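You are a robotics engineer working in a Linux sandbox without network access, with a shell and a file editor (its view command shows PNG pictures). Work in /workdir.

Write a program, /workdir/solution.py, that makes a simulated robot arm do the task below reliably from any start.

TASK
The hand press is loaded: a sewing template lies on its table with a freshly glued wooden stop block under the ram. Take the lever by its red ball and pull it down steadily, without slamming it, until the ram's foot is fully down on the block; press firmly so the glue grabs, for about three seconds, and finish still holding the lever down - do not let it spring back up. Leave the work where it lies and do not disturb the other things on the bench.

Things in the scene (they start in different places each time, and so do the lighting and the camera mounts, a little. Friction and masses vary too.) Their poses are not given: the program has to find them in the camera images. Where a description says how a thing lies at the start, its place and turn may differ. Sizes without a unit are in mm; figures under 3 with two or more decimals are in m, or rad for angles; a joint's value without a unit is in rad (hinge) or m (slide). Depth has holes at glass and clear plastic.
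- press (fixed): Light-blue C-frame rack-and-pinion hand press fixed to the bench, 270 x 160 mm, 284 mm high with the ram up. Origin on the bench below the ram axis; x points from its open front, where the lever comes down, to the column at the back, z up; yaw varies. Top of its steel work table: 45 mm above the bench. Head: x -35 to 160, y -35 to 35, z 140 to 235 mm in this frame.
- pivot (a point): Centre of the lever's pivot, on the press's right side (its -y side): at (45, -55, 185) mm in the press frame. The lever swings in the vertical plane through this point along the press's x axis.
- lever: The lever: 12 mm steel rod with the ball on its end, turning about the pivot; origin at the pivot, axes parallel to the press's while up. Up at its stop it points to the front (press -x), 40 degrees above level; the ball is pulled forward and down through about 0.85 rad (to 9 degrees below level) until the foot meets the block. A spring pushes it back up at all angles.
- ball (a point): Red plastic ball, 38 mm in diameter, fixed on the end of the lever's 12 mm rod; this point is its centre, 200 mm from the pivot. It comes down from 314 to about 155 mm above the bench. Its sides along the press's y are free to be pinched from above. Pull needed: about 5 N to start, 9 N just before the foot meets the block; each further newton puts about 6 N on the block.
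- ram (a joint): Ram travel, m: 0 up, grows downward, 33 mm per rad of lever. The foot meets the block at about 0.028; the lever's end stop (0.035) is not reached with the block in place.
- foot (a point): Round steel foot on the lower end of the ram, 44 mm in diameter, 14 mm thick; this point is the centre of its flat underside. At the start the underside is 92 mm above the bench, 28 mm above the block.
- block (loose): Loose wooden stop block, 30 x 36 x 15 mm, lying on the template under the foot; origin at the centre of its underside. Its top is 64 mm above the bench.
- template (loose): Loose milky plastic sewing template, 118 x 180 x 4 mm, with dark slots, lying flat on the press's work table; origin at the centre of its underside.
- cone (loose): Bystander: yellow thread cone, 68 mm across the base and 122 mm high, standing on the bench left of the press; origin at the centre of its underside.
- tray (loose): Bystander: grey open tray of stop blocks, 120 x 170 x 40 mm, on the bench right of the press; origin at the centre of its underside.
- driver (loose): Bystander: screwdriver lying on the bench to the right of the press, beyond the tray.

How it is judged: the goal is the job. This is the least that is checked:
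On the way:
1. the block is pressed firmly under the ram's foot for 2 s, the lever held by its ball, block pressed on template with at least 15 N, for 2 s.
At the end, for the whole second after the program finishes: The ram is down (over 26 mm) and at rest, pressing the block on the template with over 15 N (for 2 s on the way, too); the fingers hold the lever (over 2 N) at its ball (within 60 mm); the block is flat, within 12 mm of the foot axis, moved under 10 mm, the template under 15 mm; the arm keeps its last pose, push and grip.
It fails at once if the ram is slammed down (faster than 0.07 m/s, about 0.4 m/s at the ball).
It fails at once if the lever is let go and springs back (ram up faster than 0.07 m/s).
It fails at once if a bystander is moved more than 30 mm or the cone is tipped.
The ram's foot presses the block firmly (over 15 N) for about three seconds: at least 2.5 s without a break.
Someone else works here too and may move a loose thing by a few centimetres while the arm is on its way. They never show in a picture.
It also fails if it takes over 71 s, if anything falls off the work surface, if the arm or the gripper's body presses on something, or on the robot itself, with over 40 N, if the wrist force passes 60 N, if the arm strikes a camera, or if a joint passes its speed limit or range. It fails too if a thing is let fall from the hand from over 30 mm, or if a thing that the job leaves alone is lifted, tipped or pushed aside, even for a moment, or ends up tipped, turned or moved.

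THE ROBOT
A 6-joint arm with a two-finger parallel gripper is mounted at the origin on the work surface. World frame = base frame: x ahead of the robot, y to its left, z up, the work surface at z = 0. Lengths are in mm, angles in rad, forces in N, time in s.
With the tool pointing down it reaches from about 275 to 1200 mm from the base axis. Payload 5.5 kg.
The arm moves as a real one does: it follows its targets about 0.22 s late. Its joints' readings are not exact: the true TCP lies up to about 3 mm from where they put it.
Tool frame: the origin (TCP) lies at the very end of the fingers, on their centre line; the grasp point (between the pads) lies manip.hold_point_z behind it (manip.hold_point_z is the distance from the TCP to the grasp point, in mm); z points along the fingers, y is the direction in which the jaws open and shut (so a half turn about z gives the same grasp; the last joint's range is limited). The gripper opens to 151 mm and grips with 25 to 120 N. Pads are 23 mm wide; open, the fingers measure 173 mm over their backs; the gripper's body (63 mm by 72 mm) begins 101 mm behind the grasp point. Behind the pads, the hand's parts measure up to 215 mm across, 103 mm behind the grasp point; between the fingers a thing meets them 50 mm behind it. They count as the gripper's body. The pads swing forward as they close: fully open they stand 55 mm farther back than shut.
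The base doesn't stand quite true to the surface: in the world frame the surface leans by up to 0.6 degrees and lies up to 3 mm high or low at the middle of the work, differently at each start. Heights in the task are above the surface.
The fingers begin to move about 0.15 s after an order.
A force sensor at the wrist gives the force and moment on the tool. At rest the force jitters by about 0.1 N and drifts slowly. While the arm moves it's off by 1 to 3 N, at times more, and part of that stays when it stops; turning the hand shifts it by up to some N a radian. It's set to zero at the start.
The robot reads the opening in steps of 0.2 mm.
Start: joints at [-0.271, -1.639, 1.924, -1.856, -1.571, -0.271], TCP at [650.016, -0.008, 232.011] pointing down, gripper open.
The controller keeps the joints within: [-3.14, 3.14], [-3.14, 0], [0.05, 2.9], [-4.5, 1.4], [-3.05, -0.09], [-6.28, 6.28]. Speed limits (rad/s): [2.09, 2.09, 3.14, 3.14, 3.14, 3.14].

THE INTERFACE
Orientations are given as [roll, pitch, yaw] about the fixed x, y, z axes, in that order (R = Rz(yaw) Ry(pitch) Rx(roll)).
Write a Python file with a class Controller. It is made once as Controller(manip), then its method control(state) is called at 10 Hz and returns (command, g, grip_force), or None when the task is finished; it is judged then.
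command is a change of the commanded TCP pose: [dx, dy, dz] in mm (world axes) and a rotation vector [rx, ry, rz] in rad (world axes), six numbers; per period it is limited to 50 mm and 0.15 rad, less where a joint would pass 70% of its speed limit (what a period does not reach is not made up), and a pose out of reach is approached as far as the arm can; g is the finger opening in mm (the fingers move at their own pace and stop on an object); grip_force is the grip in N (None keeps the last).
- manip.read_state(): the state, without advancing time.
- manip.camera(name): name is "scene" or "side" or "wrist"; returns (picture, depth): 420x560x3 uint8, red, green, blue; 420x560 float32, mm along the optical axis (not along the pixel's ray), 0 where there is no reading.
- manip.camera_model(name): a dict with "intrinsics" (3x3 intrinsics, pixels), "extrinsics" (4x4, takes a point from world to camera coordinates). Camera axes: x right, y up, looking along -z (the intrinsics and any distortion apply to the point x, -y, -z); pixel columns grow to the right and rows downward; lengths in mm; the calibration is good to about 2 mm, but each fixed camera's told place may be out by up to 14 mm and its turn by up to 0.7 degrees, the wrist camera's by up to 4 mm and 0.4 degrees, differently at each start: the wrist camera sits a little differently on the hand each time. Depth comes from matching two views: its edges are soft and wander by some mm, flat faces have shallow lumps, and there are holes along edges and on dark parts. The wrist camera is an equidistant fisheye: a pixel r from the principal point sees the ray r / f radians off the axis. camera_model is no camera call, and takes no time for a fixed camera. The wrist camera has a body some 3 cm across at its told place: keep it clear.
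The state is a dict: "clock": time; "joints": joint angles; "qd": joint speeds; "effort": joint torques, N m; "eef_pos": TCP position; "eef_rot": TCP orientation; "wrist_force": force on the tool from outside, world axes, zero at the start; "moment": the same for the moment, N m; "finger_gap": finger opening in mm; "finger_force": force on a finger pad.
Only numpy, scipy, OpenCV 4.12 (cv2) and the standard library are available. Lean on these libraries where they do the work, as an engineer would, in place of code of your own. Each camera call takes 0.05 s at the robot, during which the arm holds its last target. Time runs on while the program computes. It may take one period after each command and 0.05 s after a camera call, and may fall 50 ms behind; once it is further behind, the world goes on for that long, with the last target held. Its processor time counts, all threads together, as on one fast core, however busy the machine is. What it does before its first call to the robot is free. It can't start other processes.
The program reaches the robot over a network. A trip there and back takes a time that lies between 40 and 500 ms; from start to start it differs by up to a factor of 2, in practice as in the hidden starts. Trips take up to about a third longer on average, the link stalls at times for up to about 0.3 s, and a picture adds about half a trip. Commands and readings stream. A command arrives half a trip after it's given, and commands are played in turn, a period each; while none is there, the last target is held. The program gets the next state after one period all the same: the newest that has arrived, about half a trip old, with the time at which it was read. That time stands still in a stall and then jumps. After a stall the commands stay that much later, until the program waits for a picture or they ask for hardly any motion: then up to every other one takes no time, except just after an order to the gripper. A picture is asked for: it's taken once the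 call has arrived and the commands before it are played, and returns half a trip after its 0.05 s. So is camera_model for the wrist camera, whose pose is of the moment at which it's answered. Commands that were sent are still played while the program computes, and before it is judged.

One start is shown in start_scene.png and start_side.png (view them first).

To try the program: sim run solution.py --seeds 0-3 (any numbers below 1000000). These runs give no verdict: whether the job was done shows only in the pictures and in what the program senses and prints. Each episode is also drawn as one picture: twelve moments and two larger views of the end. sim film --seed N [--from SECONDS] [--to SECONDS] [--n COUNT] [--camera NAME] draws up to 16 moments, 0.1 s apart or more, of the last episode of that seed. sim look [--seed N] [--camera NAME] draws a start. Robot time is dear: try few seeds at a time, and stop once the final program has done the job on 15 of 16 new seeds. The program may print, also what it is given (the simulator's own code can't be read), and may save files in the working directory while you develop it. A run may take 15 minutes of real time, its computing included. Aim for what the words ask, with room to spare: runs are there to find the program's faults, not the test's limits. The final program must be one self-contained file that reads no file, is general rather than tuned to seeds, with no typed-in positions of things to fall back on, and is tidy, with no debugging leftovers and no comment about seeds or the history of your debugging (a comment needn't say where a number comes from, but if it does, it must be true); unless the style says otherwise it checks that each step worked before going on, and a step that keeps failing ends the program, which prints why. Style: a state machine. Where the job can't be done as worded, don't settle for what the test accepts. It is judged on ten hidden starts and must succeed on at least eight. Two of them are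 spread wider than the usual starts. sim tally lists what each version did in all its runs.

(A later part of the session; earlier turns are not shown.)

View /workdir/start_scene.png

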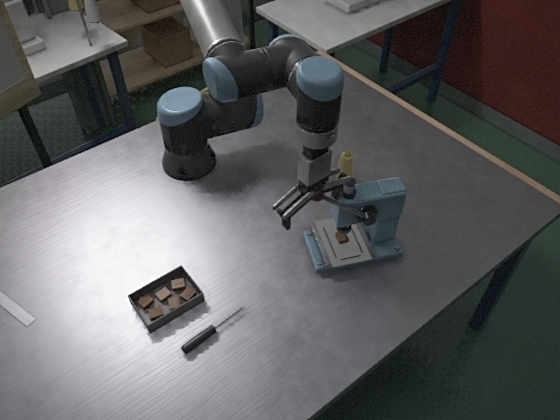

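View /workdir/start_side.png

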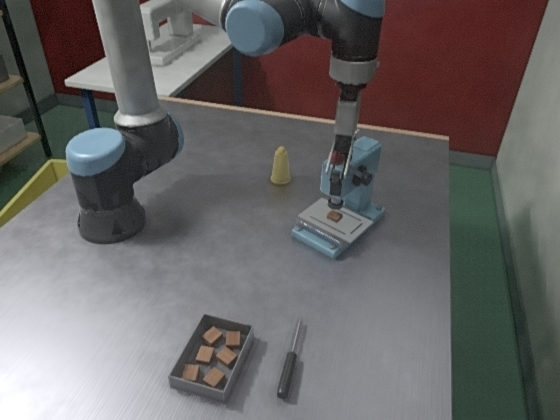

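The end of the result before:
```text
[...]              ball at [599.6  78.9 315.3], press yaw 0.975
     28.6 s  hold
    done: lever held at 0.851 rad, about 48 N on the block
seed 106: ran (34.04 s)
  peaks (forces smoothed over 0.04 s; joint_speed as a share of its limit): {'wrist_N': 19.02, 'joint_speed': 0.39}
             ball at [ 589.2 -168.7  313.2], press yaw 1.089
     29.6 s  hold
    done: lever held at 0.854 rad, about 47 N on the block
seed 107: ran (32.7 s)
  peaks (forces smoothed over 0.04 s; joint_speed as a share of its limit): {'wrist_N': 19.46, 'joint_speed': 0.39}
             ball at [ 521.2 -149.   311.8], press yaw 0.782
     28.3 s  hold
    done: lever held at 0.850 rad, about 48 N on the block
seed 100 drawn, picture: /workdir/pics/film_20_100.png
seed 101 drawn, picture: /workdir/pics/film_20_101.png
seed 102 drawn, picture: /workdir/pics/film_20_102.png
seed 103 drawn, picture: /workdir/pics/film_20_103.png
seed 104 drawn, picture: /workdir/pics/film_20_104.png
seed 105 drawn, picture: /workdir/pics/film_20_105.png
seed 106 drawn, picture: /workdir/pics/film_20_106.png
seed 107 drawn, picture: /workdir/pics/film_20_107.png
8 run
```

```bash
cd /workdir; cat > fm.py <<'E'
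import cv2,numpy as np,sys
rows=[]
for f in sys.argv[1:]:
    im=cv2.imread(f); a=im[:225,:300]; b=im[450:675,900:]
    r=lambda x:cv2.resize(x,(480,360),interpolation=cv2.INTER_CUBIC)
    rows.append(np.hstack([r(a),r(b),r(cv2.convertScaleAbs(cv2.absdiff(a,b),alpha=4)),r(im[675:,:600]),r(im[675:,600:])]))
cv2.imwrite('m.png',np.vstack(rows[:4])); cv2.imwrite('m2.png',np.vstack(rows[4:]))
E
python3 fm.py pics/film_20_10*.png
```

View /workdir/m.png

View /workdir/m2.png

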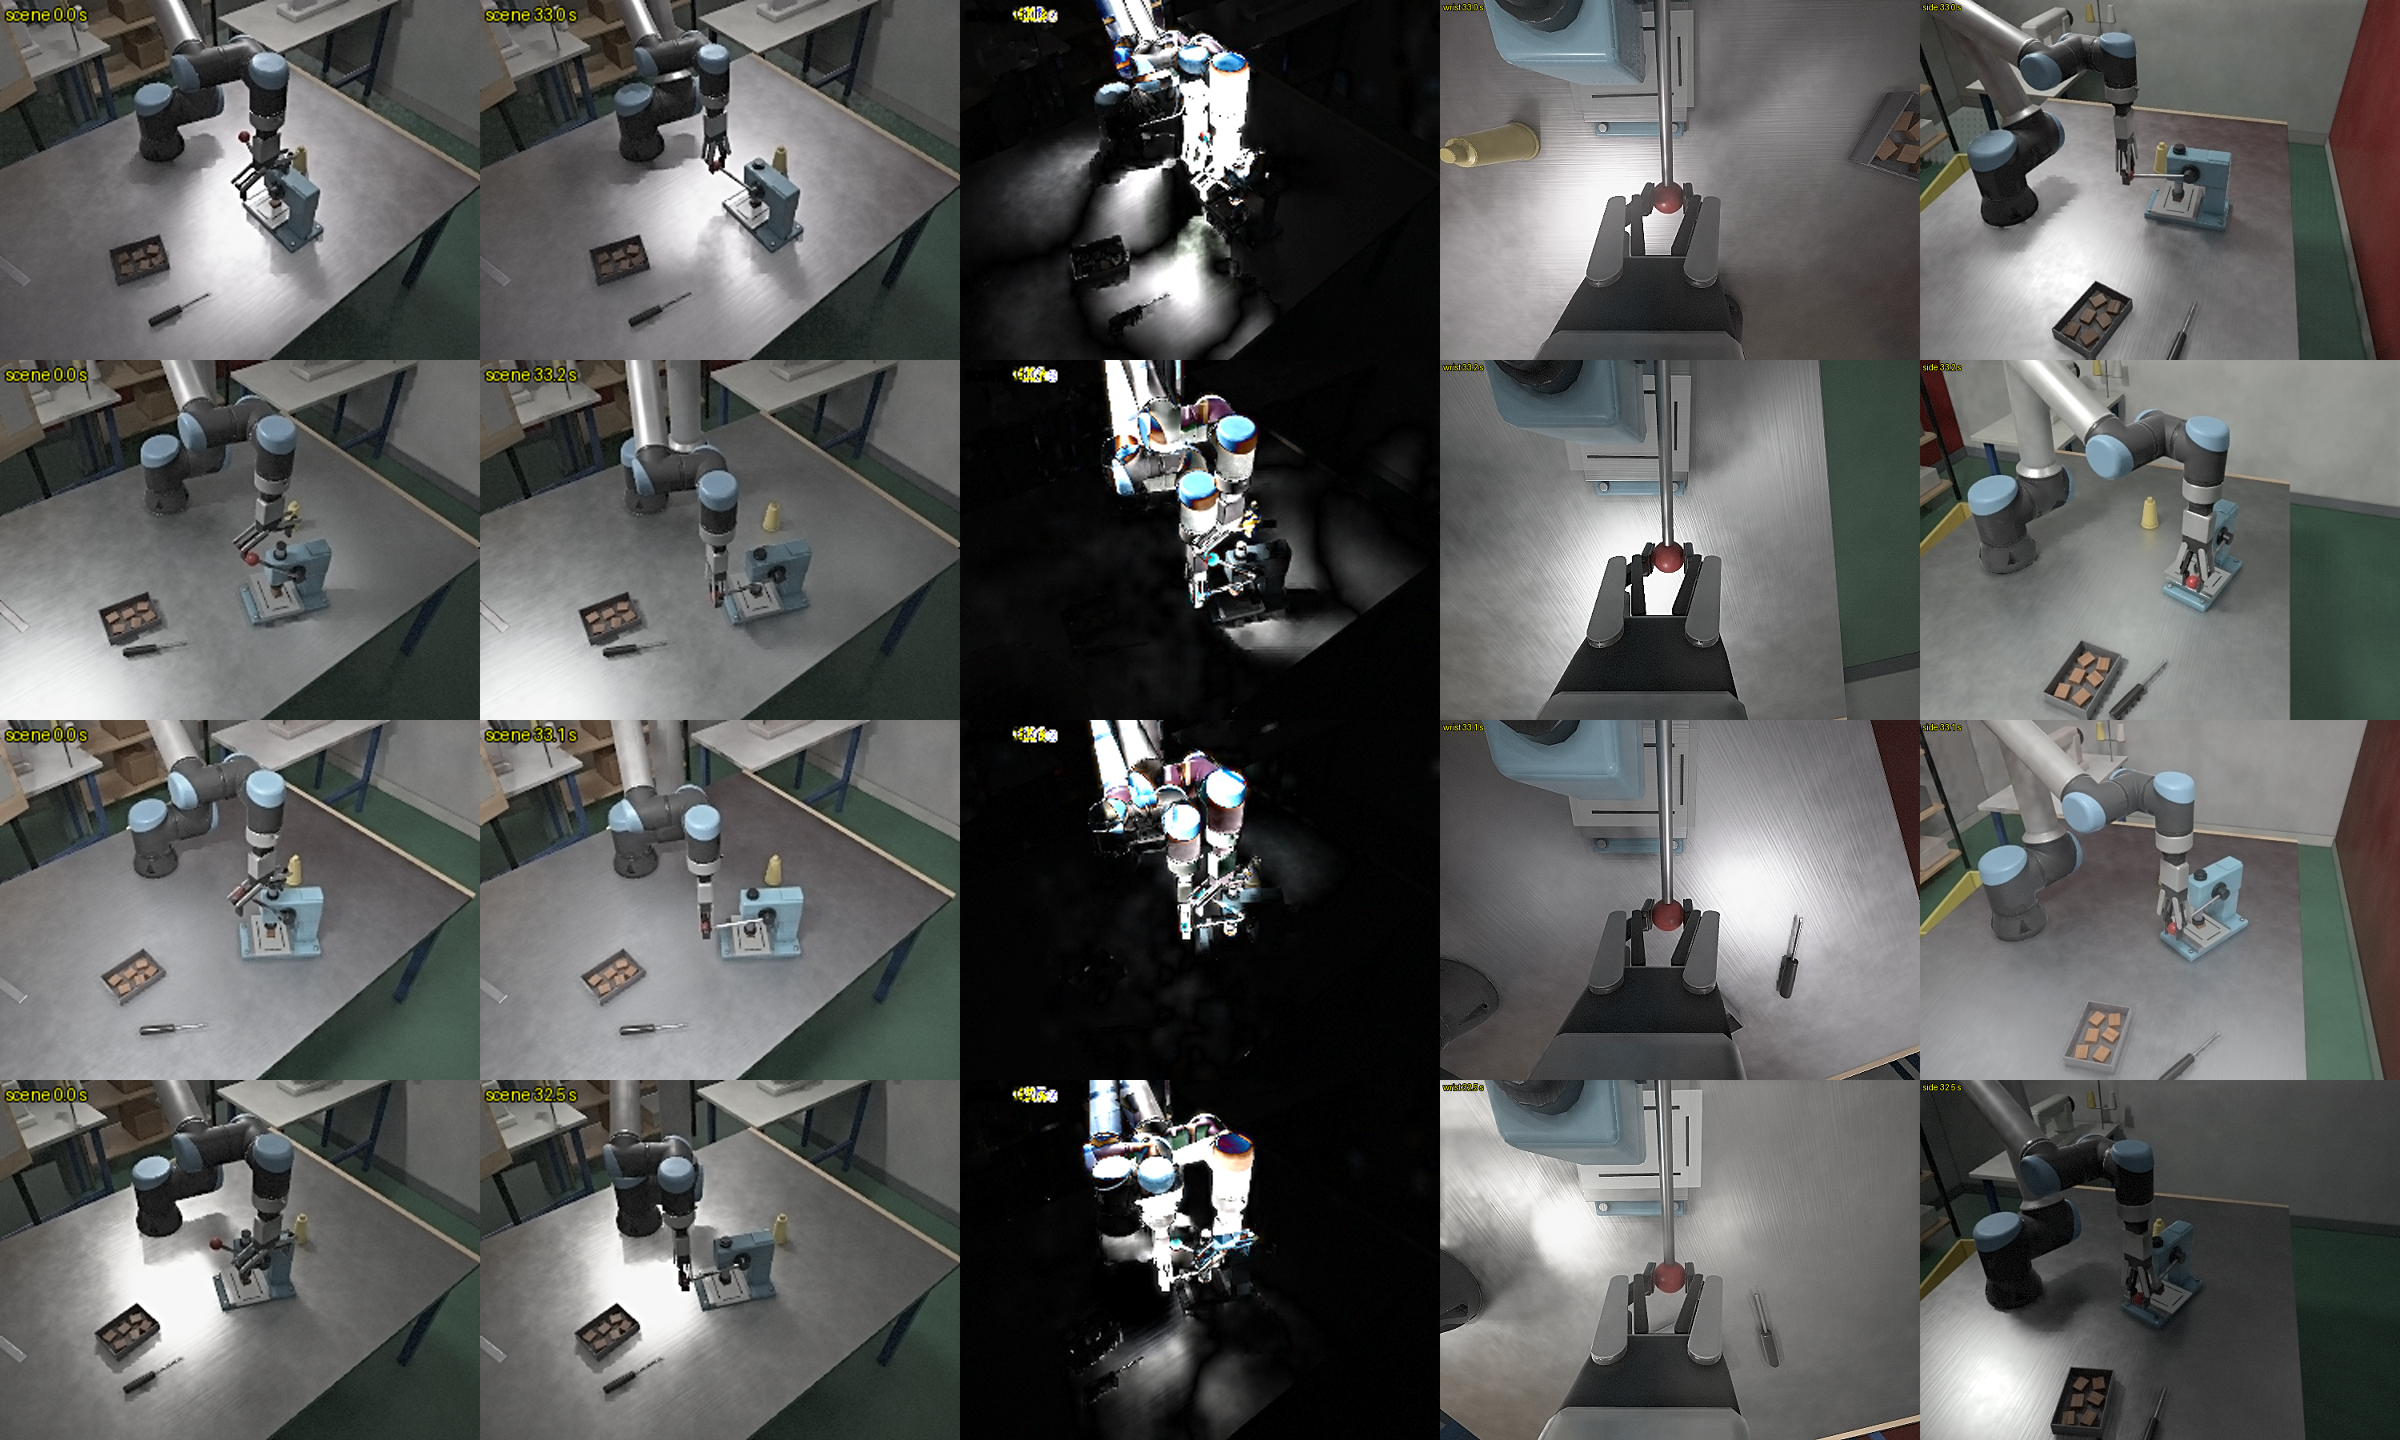

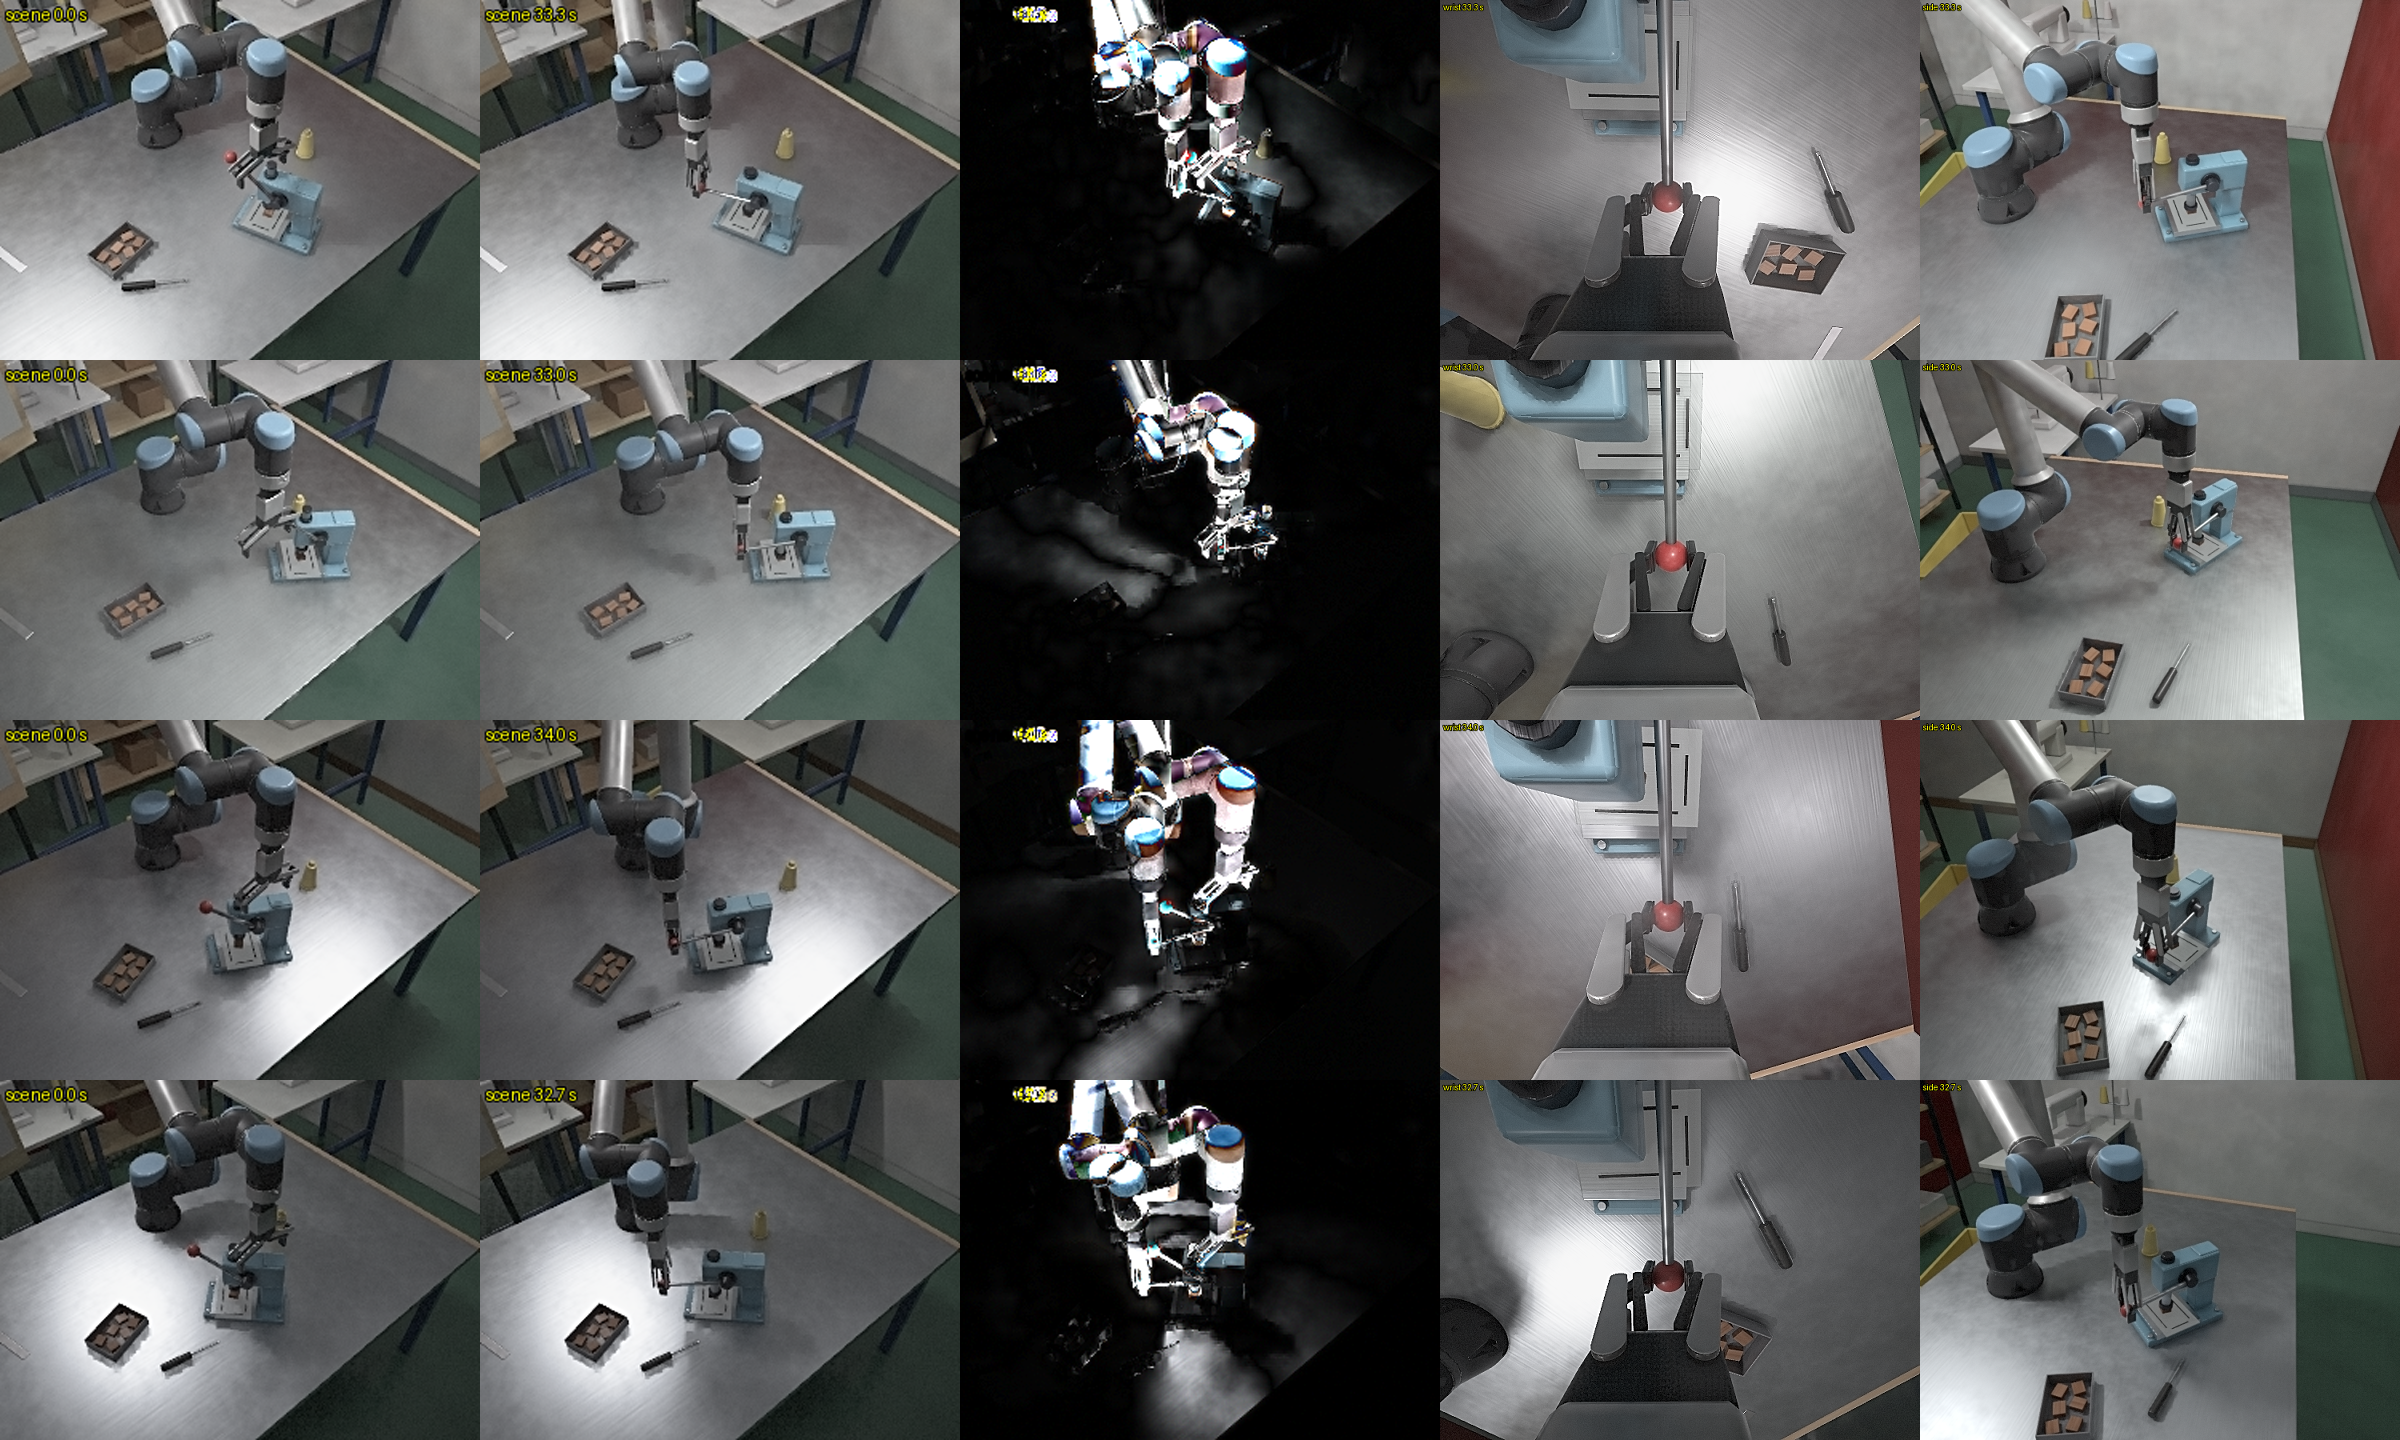

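```bash
cd /workdir; sim run solution.py --seeds 7310-7317 | grep -v -E " s  (rise|survey|inspect|approach|grasp|pull|seat)$|printed|drawn"; python3 fm.py pics/film_*_731?.png; sim tally
```

View /workdir/m.png

View /workdir/m2.png

```text
seed 7310: ran (34.17 s)
  peaks (forces smoothed over 0.04 s; joint_speed as a share of its limit): {'wrist_N': 19.42, 'joint_speed': 0.39}
             ball at [ 419.  -159.4  311.7], press yaw 0.136
     29.6 s  hold
    done: lever held at 0.853 rad, about 50 N on the block
seed 7311: ran (33.12 s)
  peaks (forces smoothed over 0.04 s; joint_speed as a share of its limit): {'wrist_N': 19.81, 'joint_speed': 0.39}
             ball at [583.7 -65.8 311.9], press yaw 0.548
     28.7 s  hold
    done: lever held at 0.851 rad, about 50 N on the block
seed 7312: ran (33.93 s)
  peaks (forces smoothed over 0.04 s; joint_speed as a share of its limit): {'wrist_N': 19.9, 'joint_speed': 0.39}
             ball at [443.6 -74.5 313.6], press yaw 0.464
     29.4 s  hold
    done: lever held at 0.852 rad, about 52 N on the block
seed 7313: ran (34.94 s)
  peaks (forces smoothed over 0.04 s; joint_speed as a share of its limit): {'wrist_N': 20.28, 'joint_speed': 0.39}
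             ball at [498.2  53.3 313.6], press yaw 0.279
     30.4 s  hold
    done: lever held at 0.853 rad, about 54 N on the block
seed 7314: ran (33.96 s)
  peaks (forces smoothed over 0.04 s; joint_speed as a share of its limit): {'wrist_N': 18.88, 'joint_speed': 0.39}
             ball at [ 557.9 -132.4  308.2], press yaw 0.541
     29.5 s  hold
    done: lever held at 0.853 rad, about 47 N on the block
seed 7315: ran (33.2 s)
  peaks (forces smoothed over 0.04 s; joint_speed as a share of its limit): {'wrist_N': 19.09, 'joint_speed': 0.39}
             ball at [ 594.  -121.7  313.3], press yaw 0.736
     28.8 s  hold
    done: lever held at 0.853 rad, about 48 N on the block
seed 7316: ran (33.79 s)
  peaks (forces smoothed over 0.04 s; joint_speed as a share of its limit): {'wrist_N': 19.27, 'joint_speed': 0.39}
             ball at [ 595.5 -172.7  311.1], press yaw 0.696
     29.3 s  hold
    done: lever held at 0.851 rad, about 49 N on the block
seed 7317: ran (34.66 s)
  peaks (forces smoothed over 0.04 s; joint_speed as a share of its limit): {'wrist_N': 19.92, 'joint_speed': 0.39}
             ball at [ 502.2 -115.2  309.3], press yaw 0.073
     30.2 s  hold
    done: lever held at 0.853 rad, about 51 N on the block
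8 run
version 1, probe.py: 2 runs, on seeds 0-1; peak wrist force 0 N, highest fall 0 mm, largest shift of a thing to be left alone 0 mm
version 2, probe.py: 4 runs, on seeds 0-3; peak wrist force 1 N, highest fall 0 mm, largest shift of a thing to be left alone 0 mm
version 3, dev.py: 2 runs, on seeds 0-1; peak wrist force 35 N, highest fall 0 mm, largest shift of a thing to be left alone 0 mm
version 4, dev.py: 4 runs, on seeds 2-5; peak wrist force 20 N, highest fall 0 mm, largest shift of a thing to be left alone 0 mm
version 5, solution.py as it stands: 16 runs, on seeds 100-107,7310-7317; peak wrist force 21 N, highest fall 0 mm, largest shift of a thing to be left alone 0 mm
```

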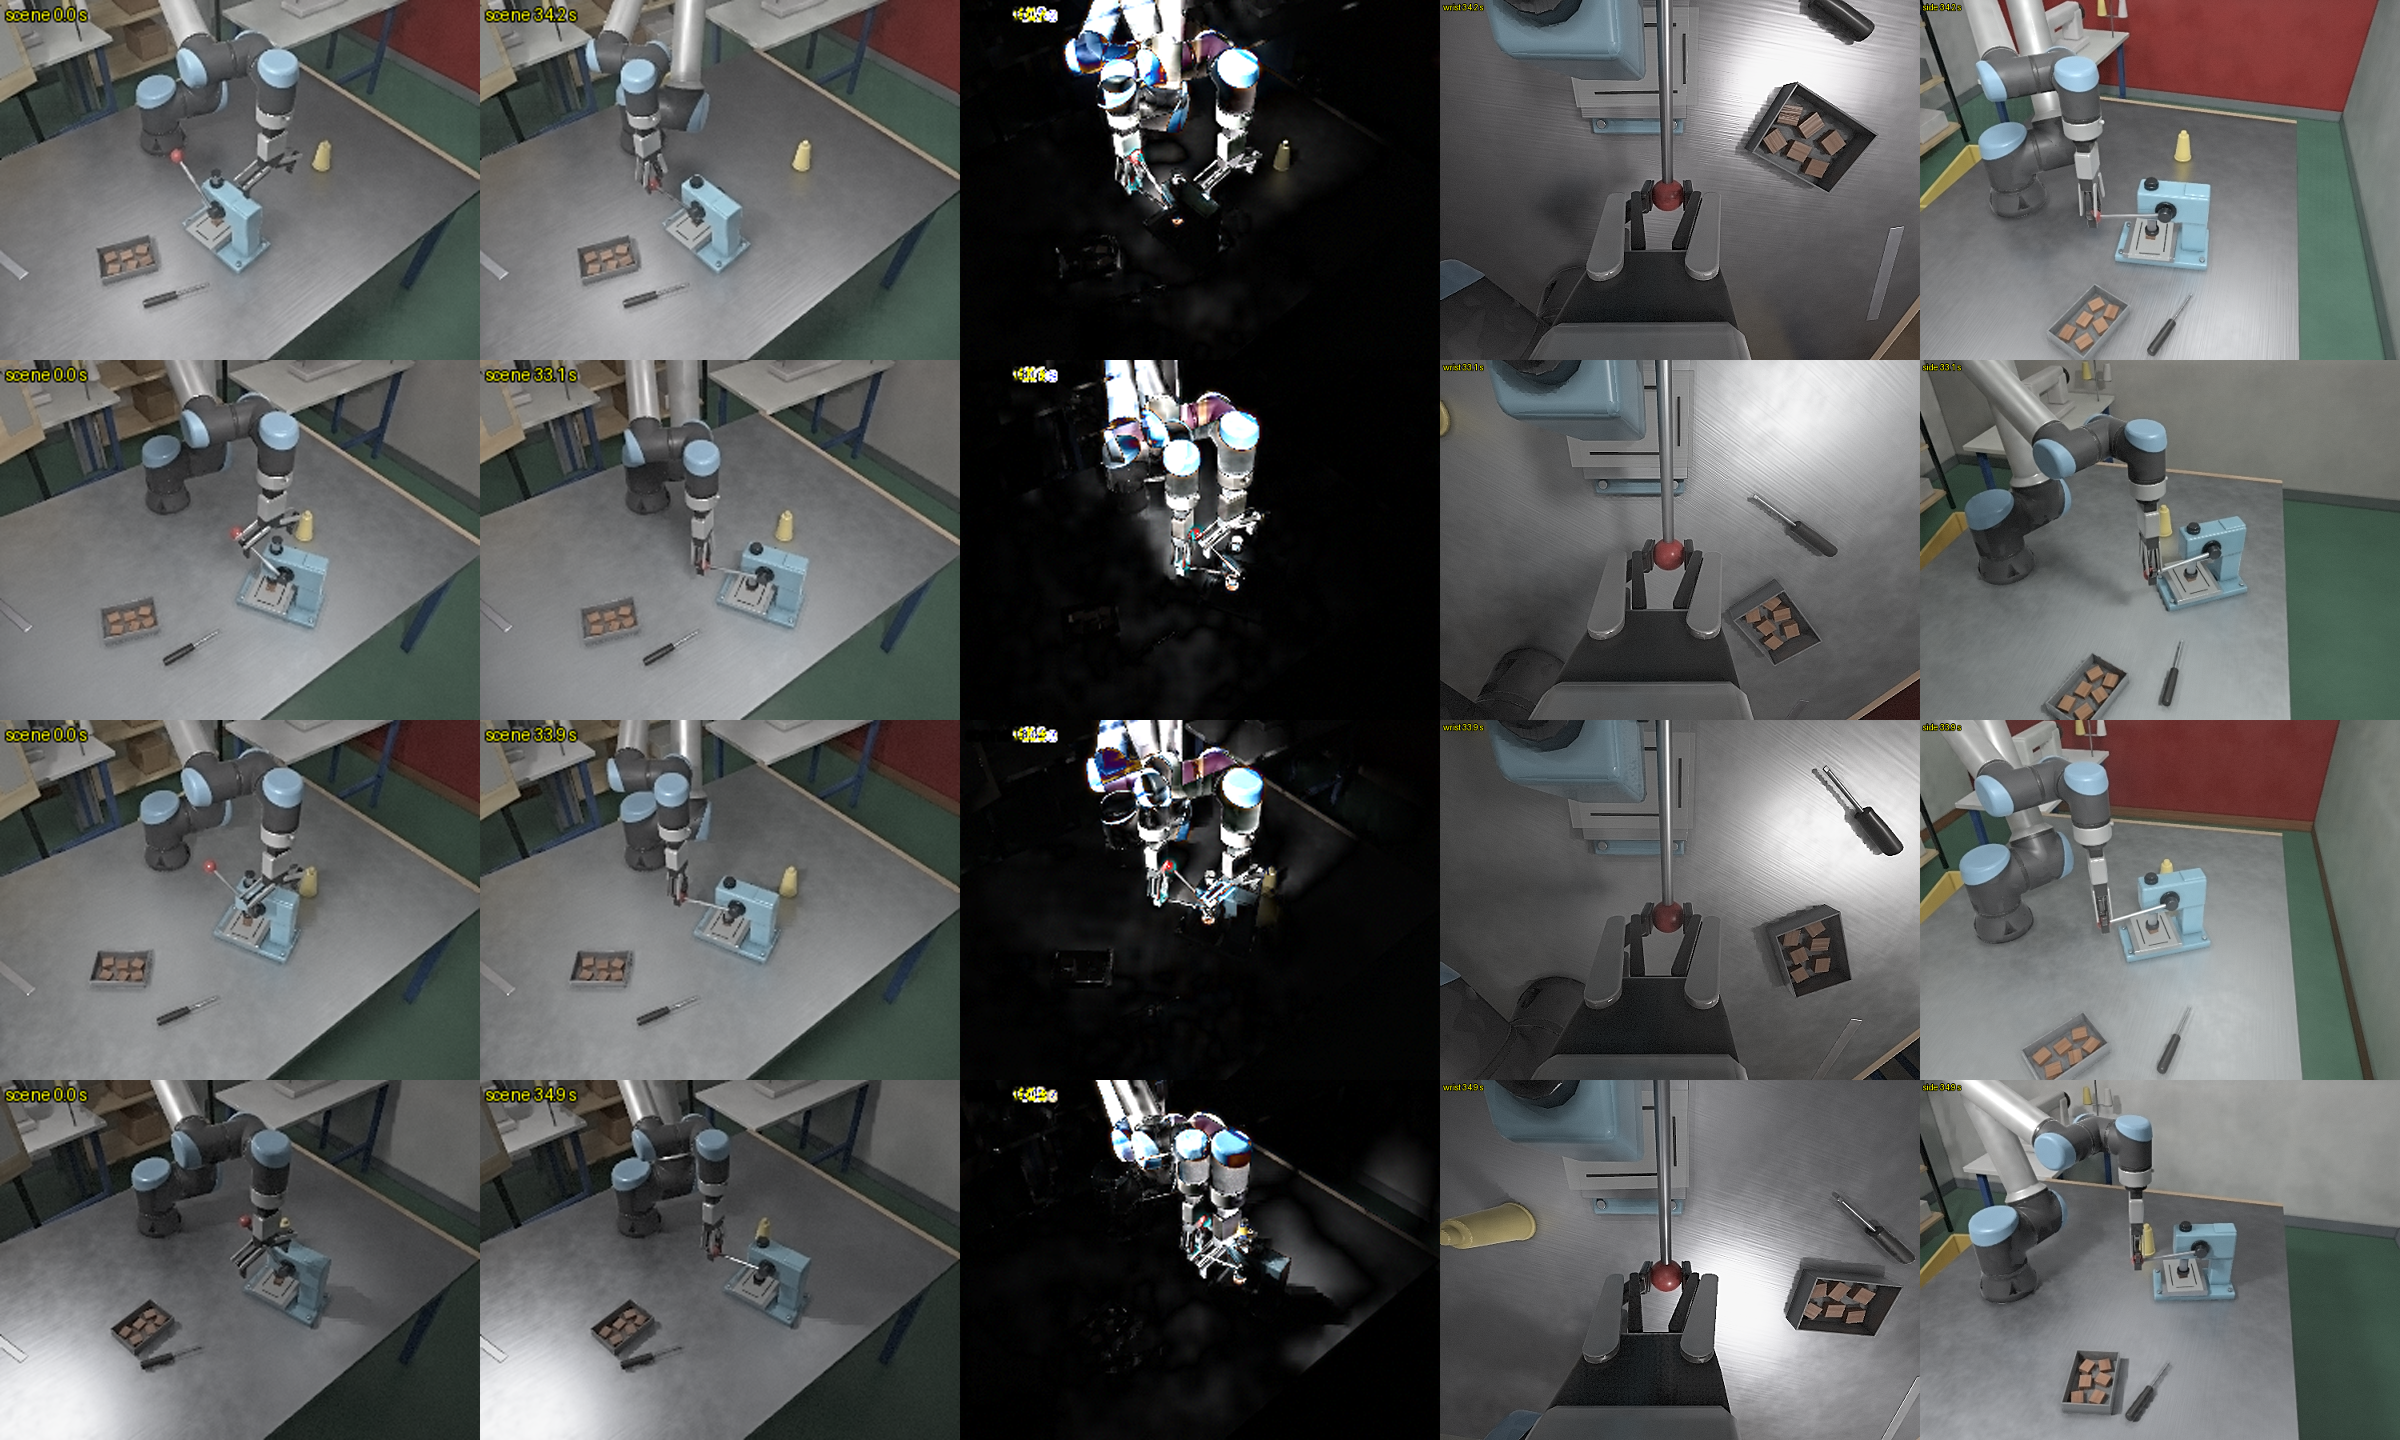

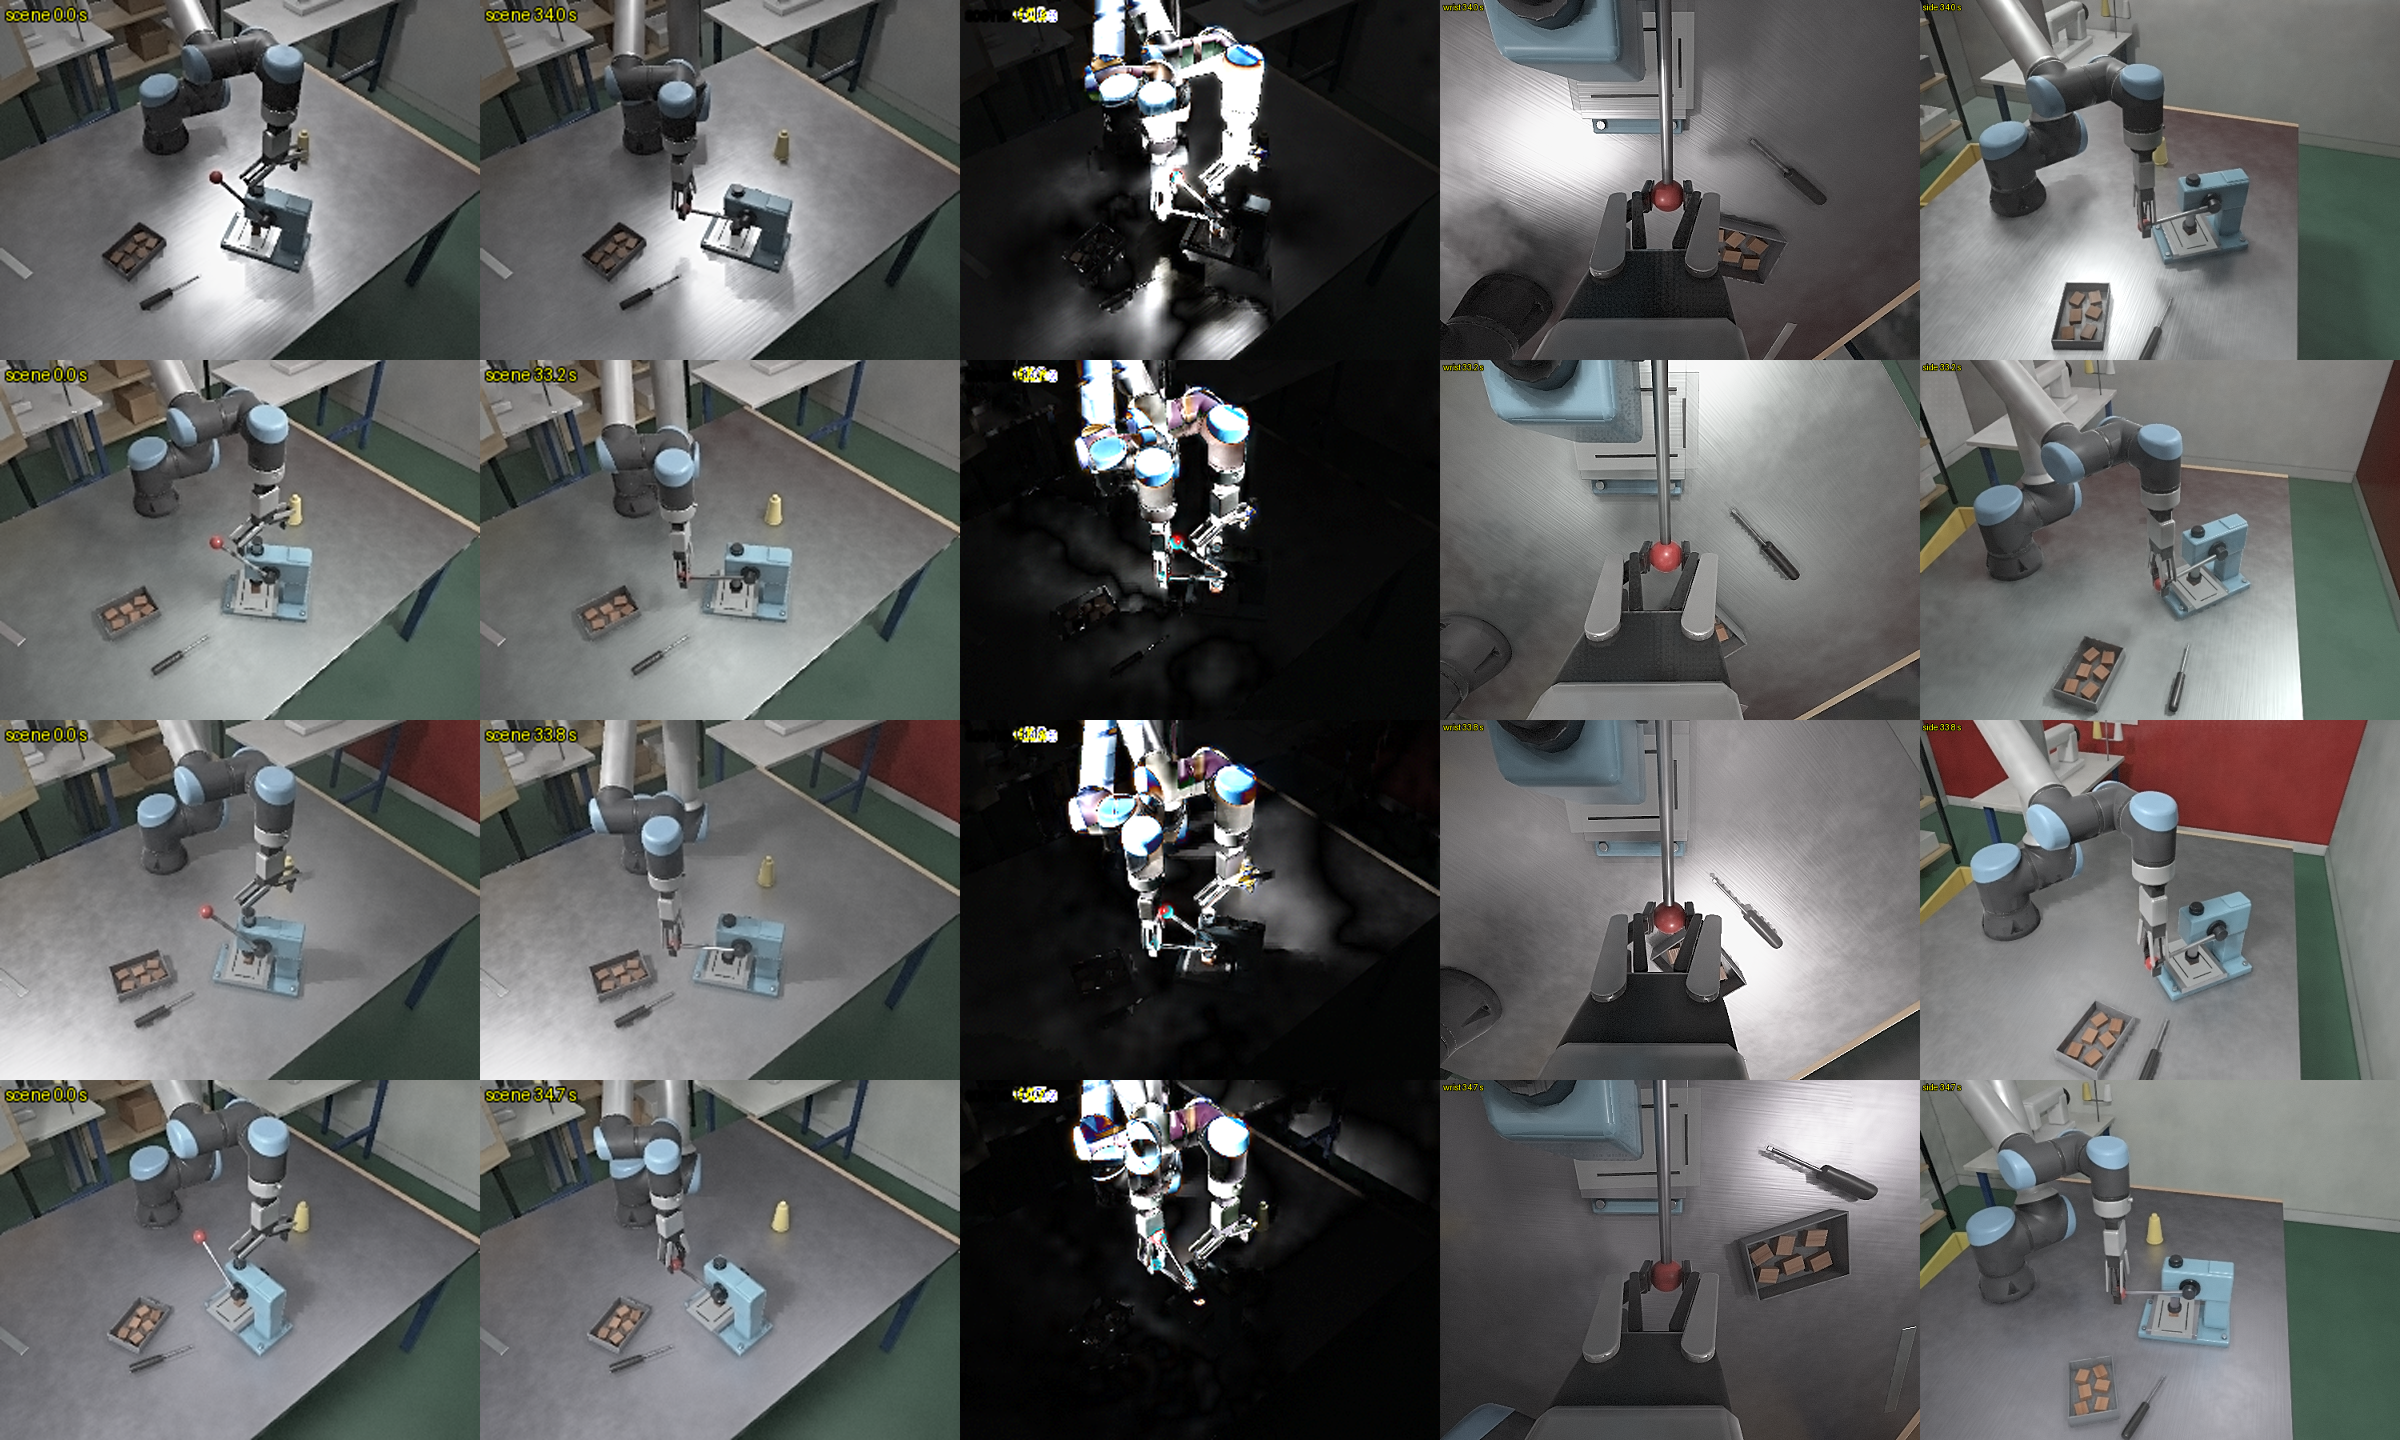

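```bash
cd /workdir; rm -rf log d_*.pkl dev.py ed.py fm.py mkdev.py mon.py per.py pl.py probe.py t.py v.py m.png m2.png __pycache__; ls; sim tally | tail -1
```

```text
pics
solution.py
start_scene.png
start_side.png
version 5, solution.py as it stands: 16 runs, on seeds 100-107,7310-7317; peak wrist force 21 N, highest fall 0 mm, largest shift of a thing to be left alone 0 mm
```

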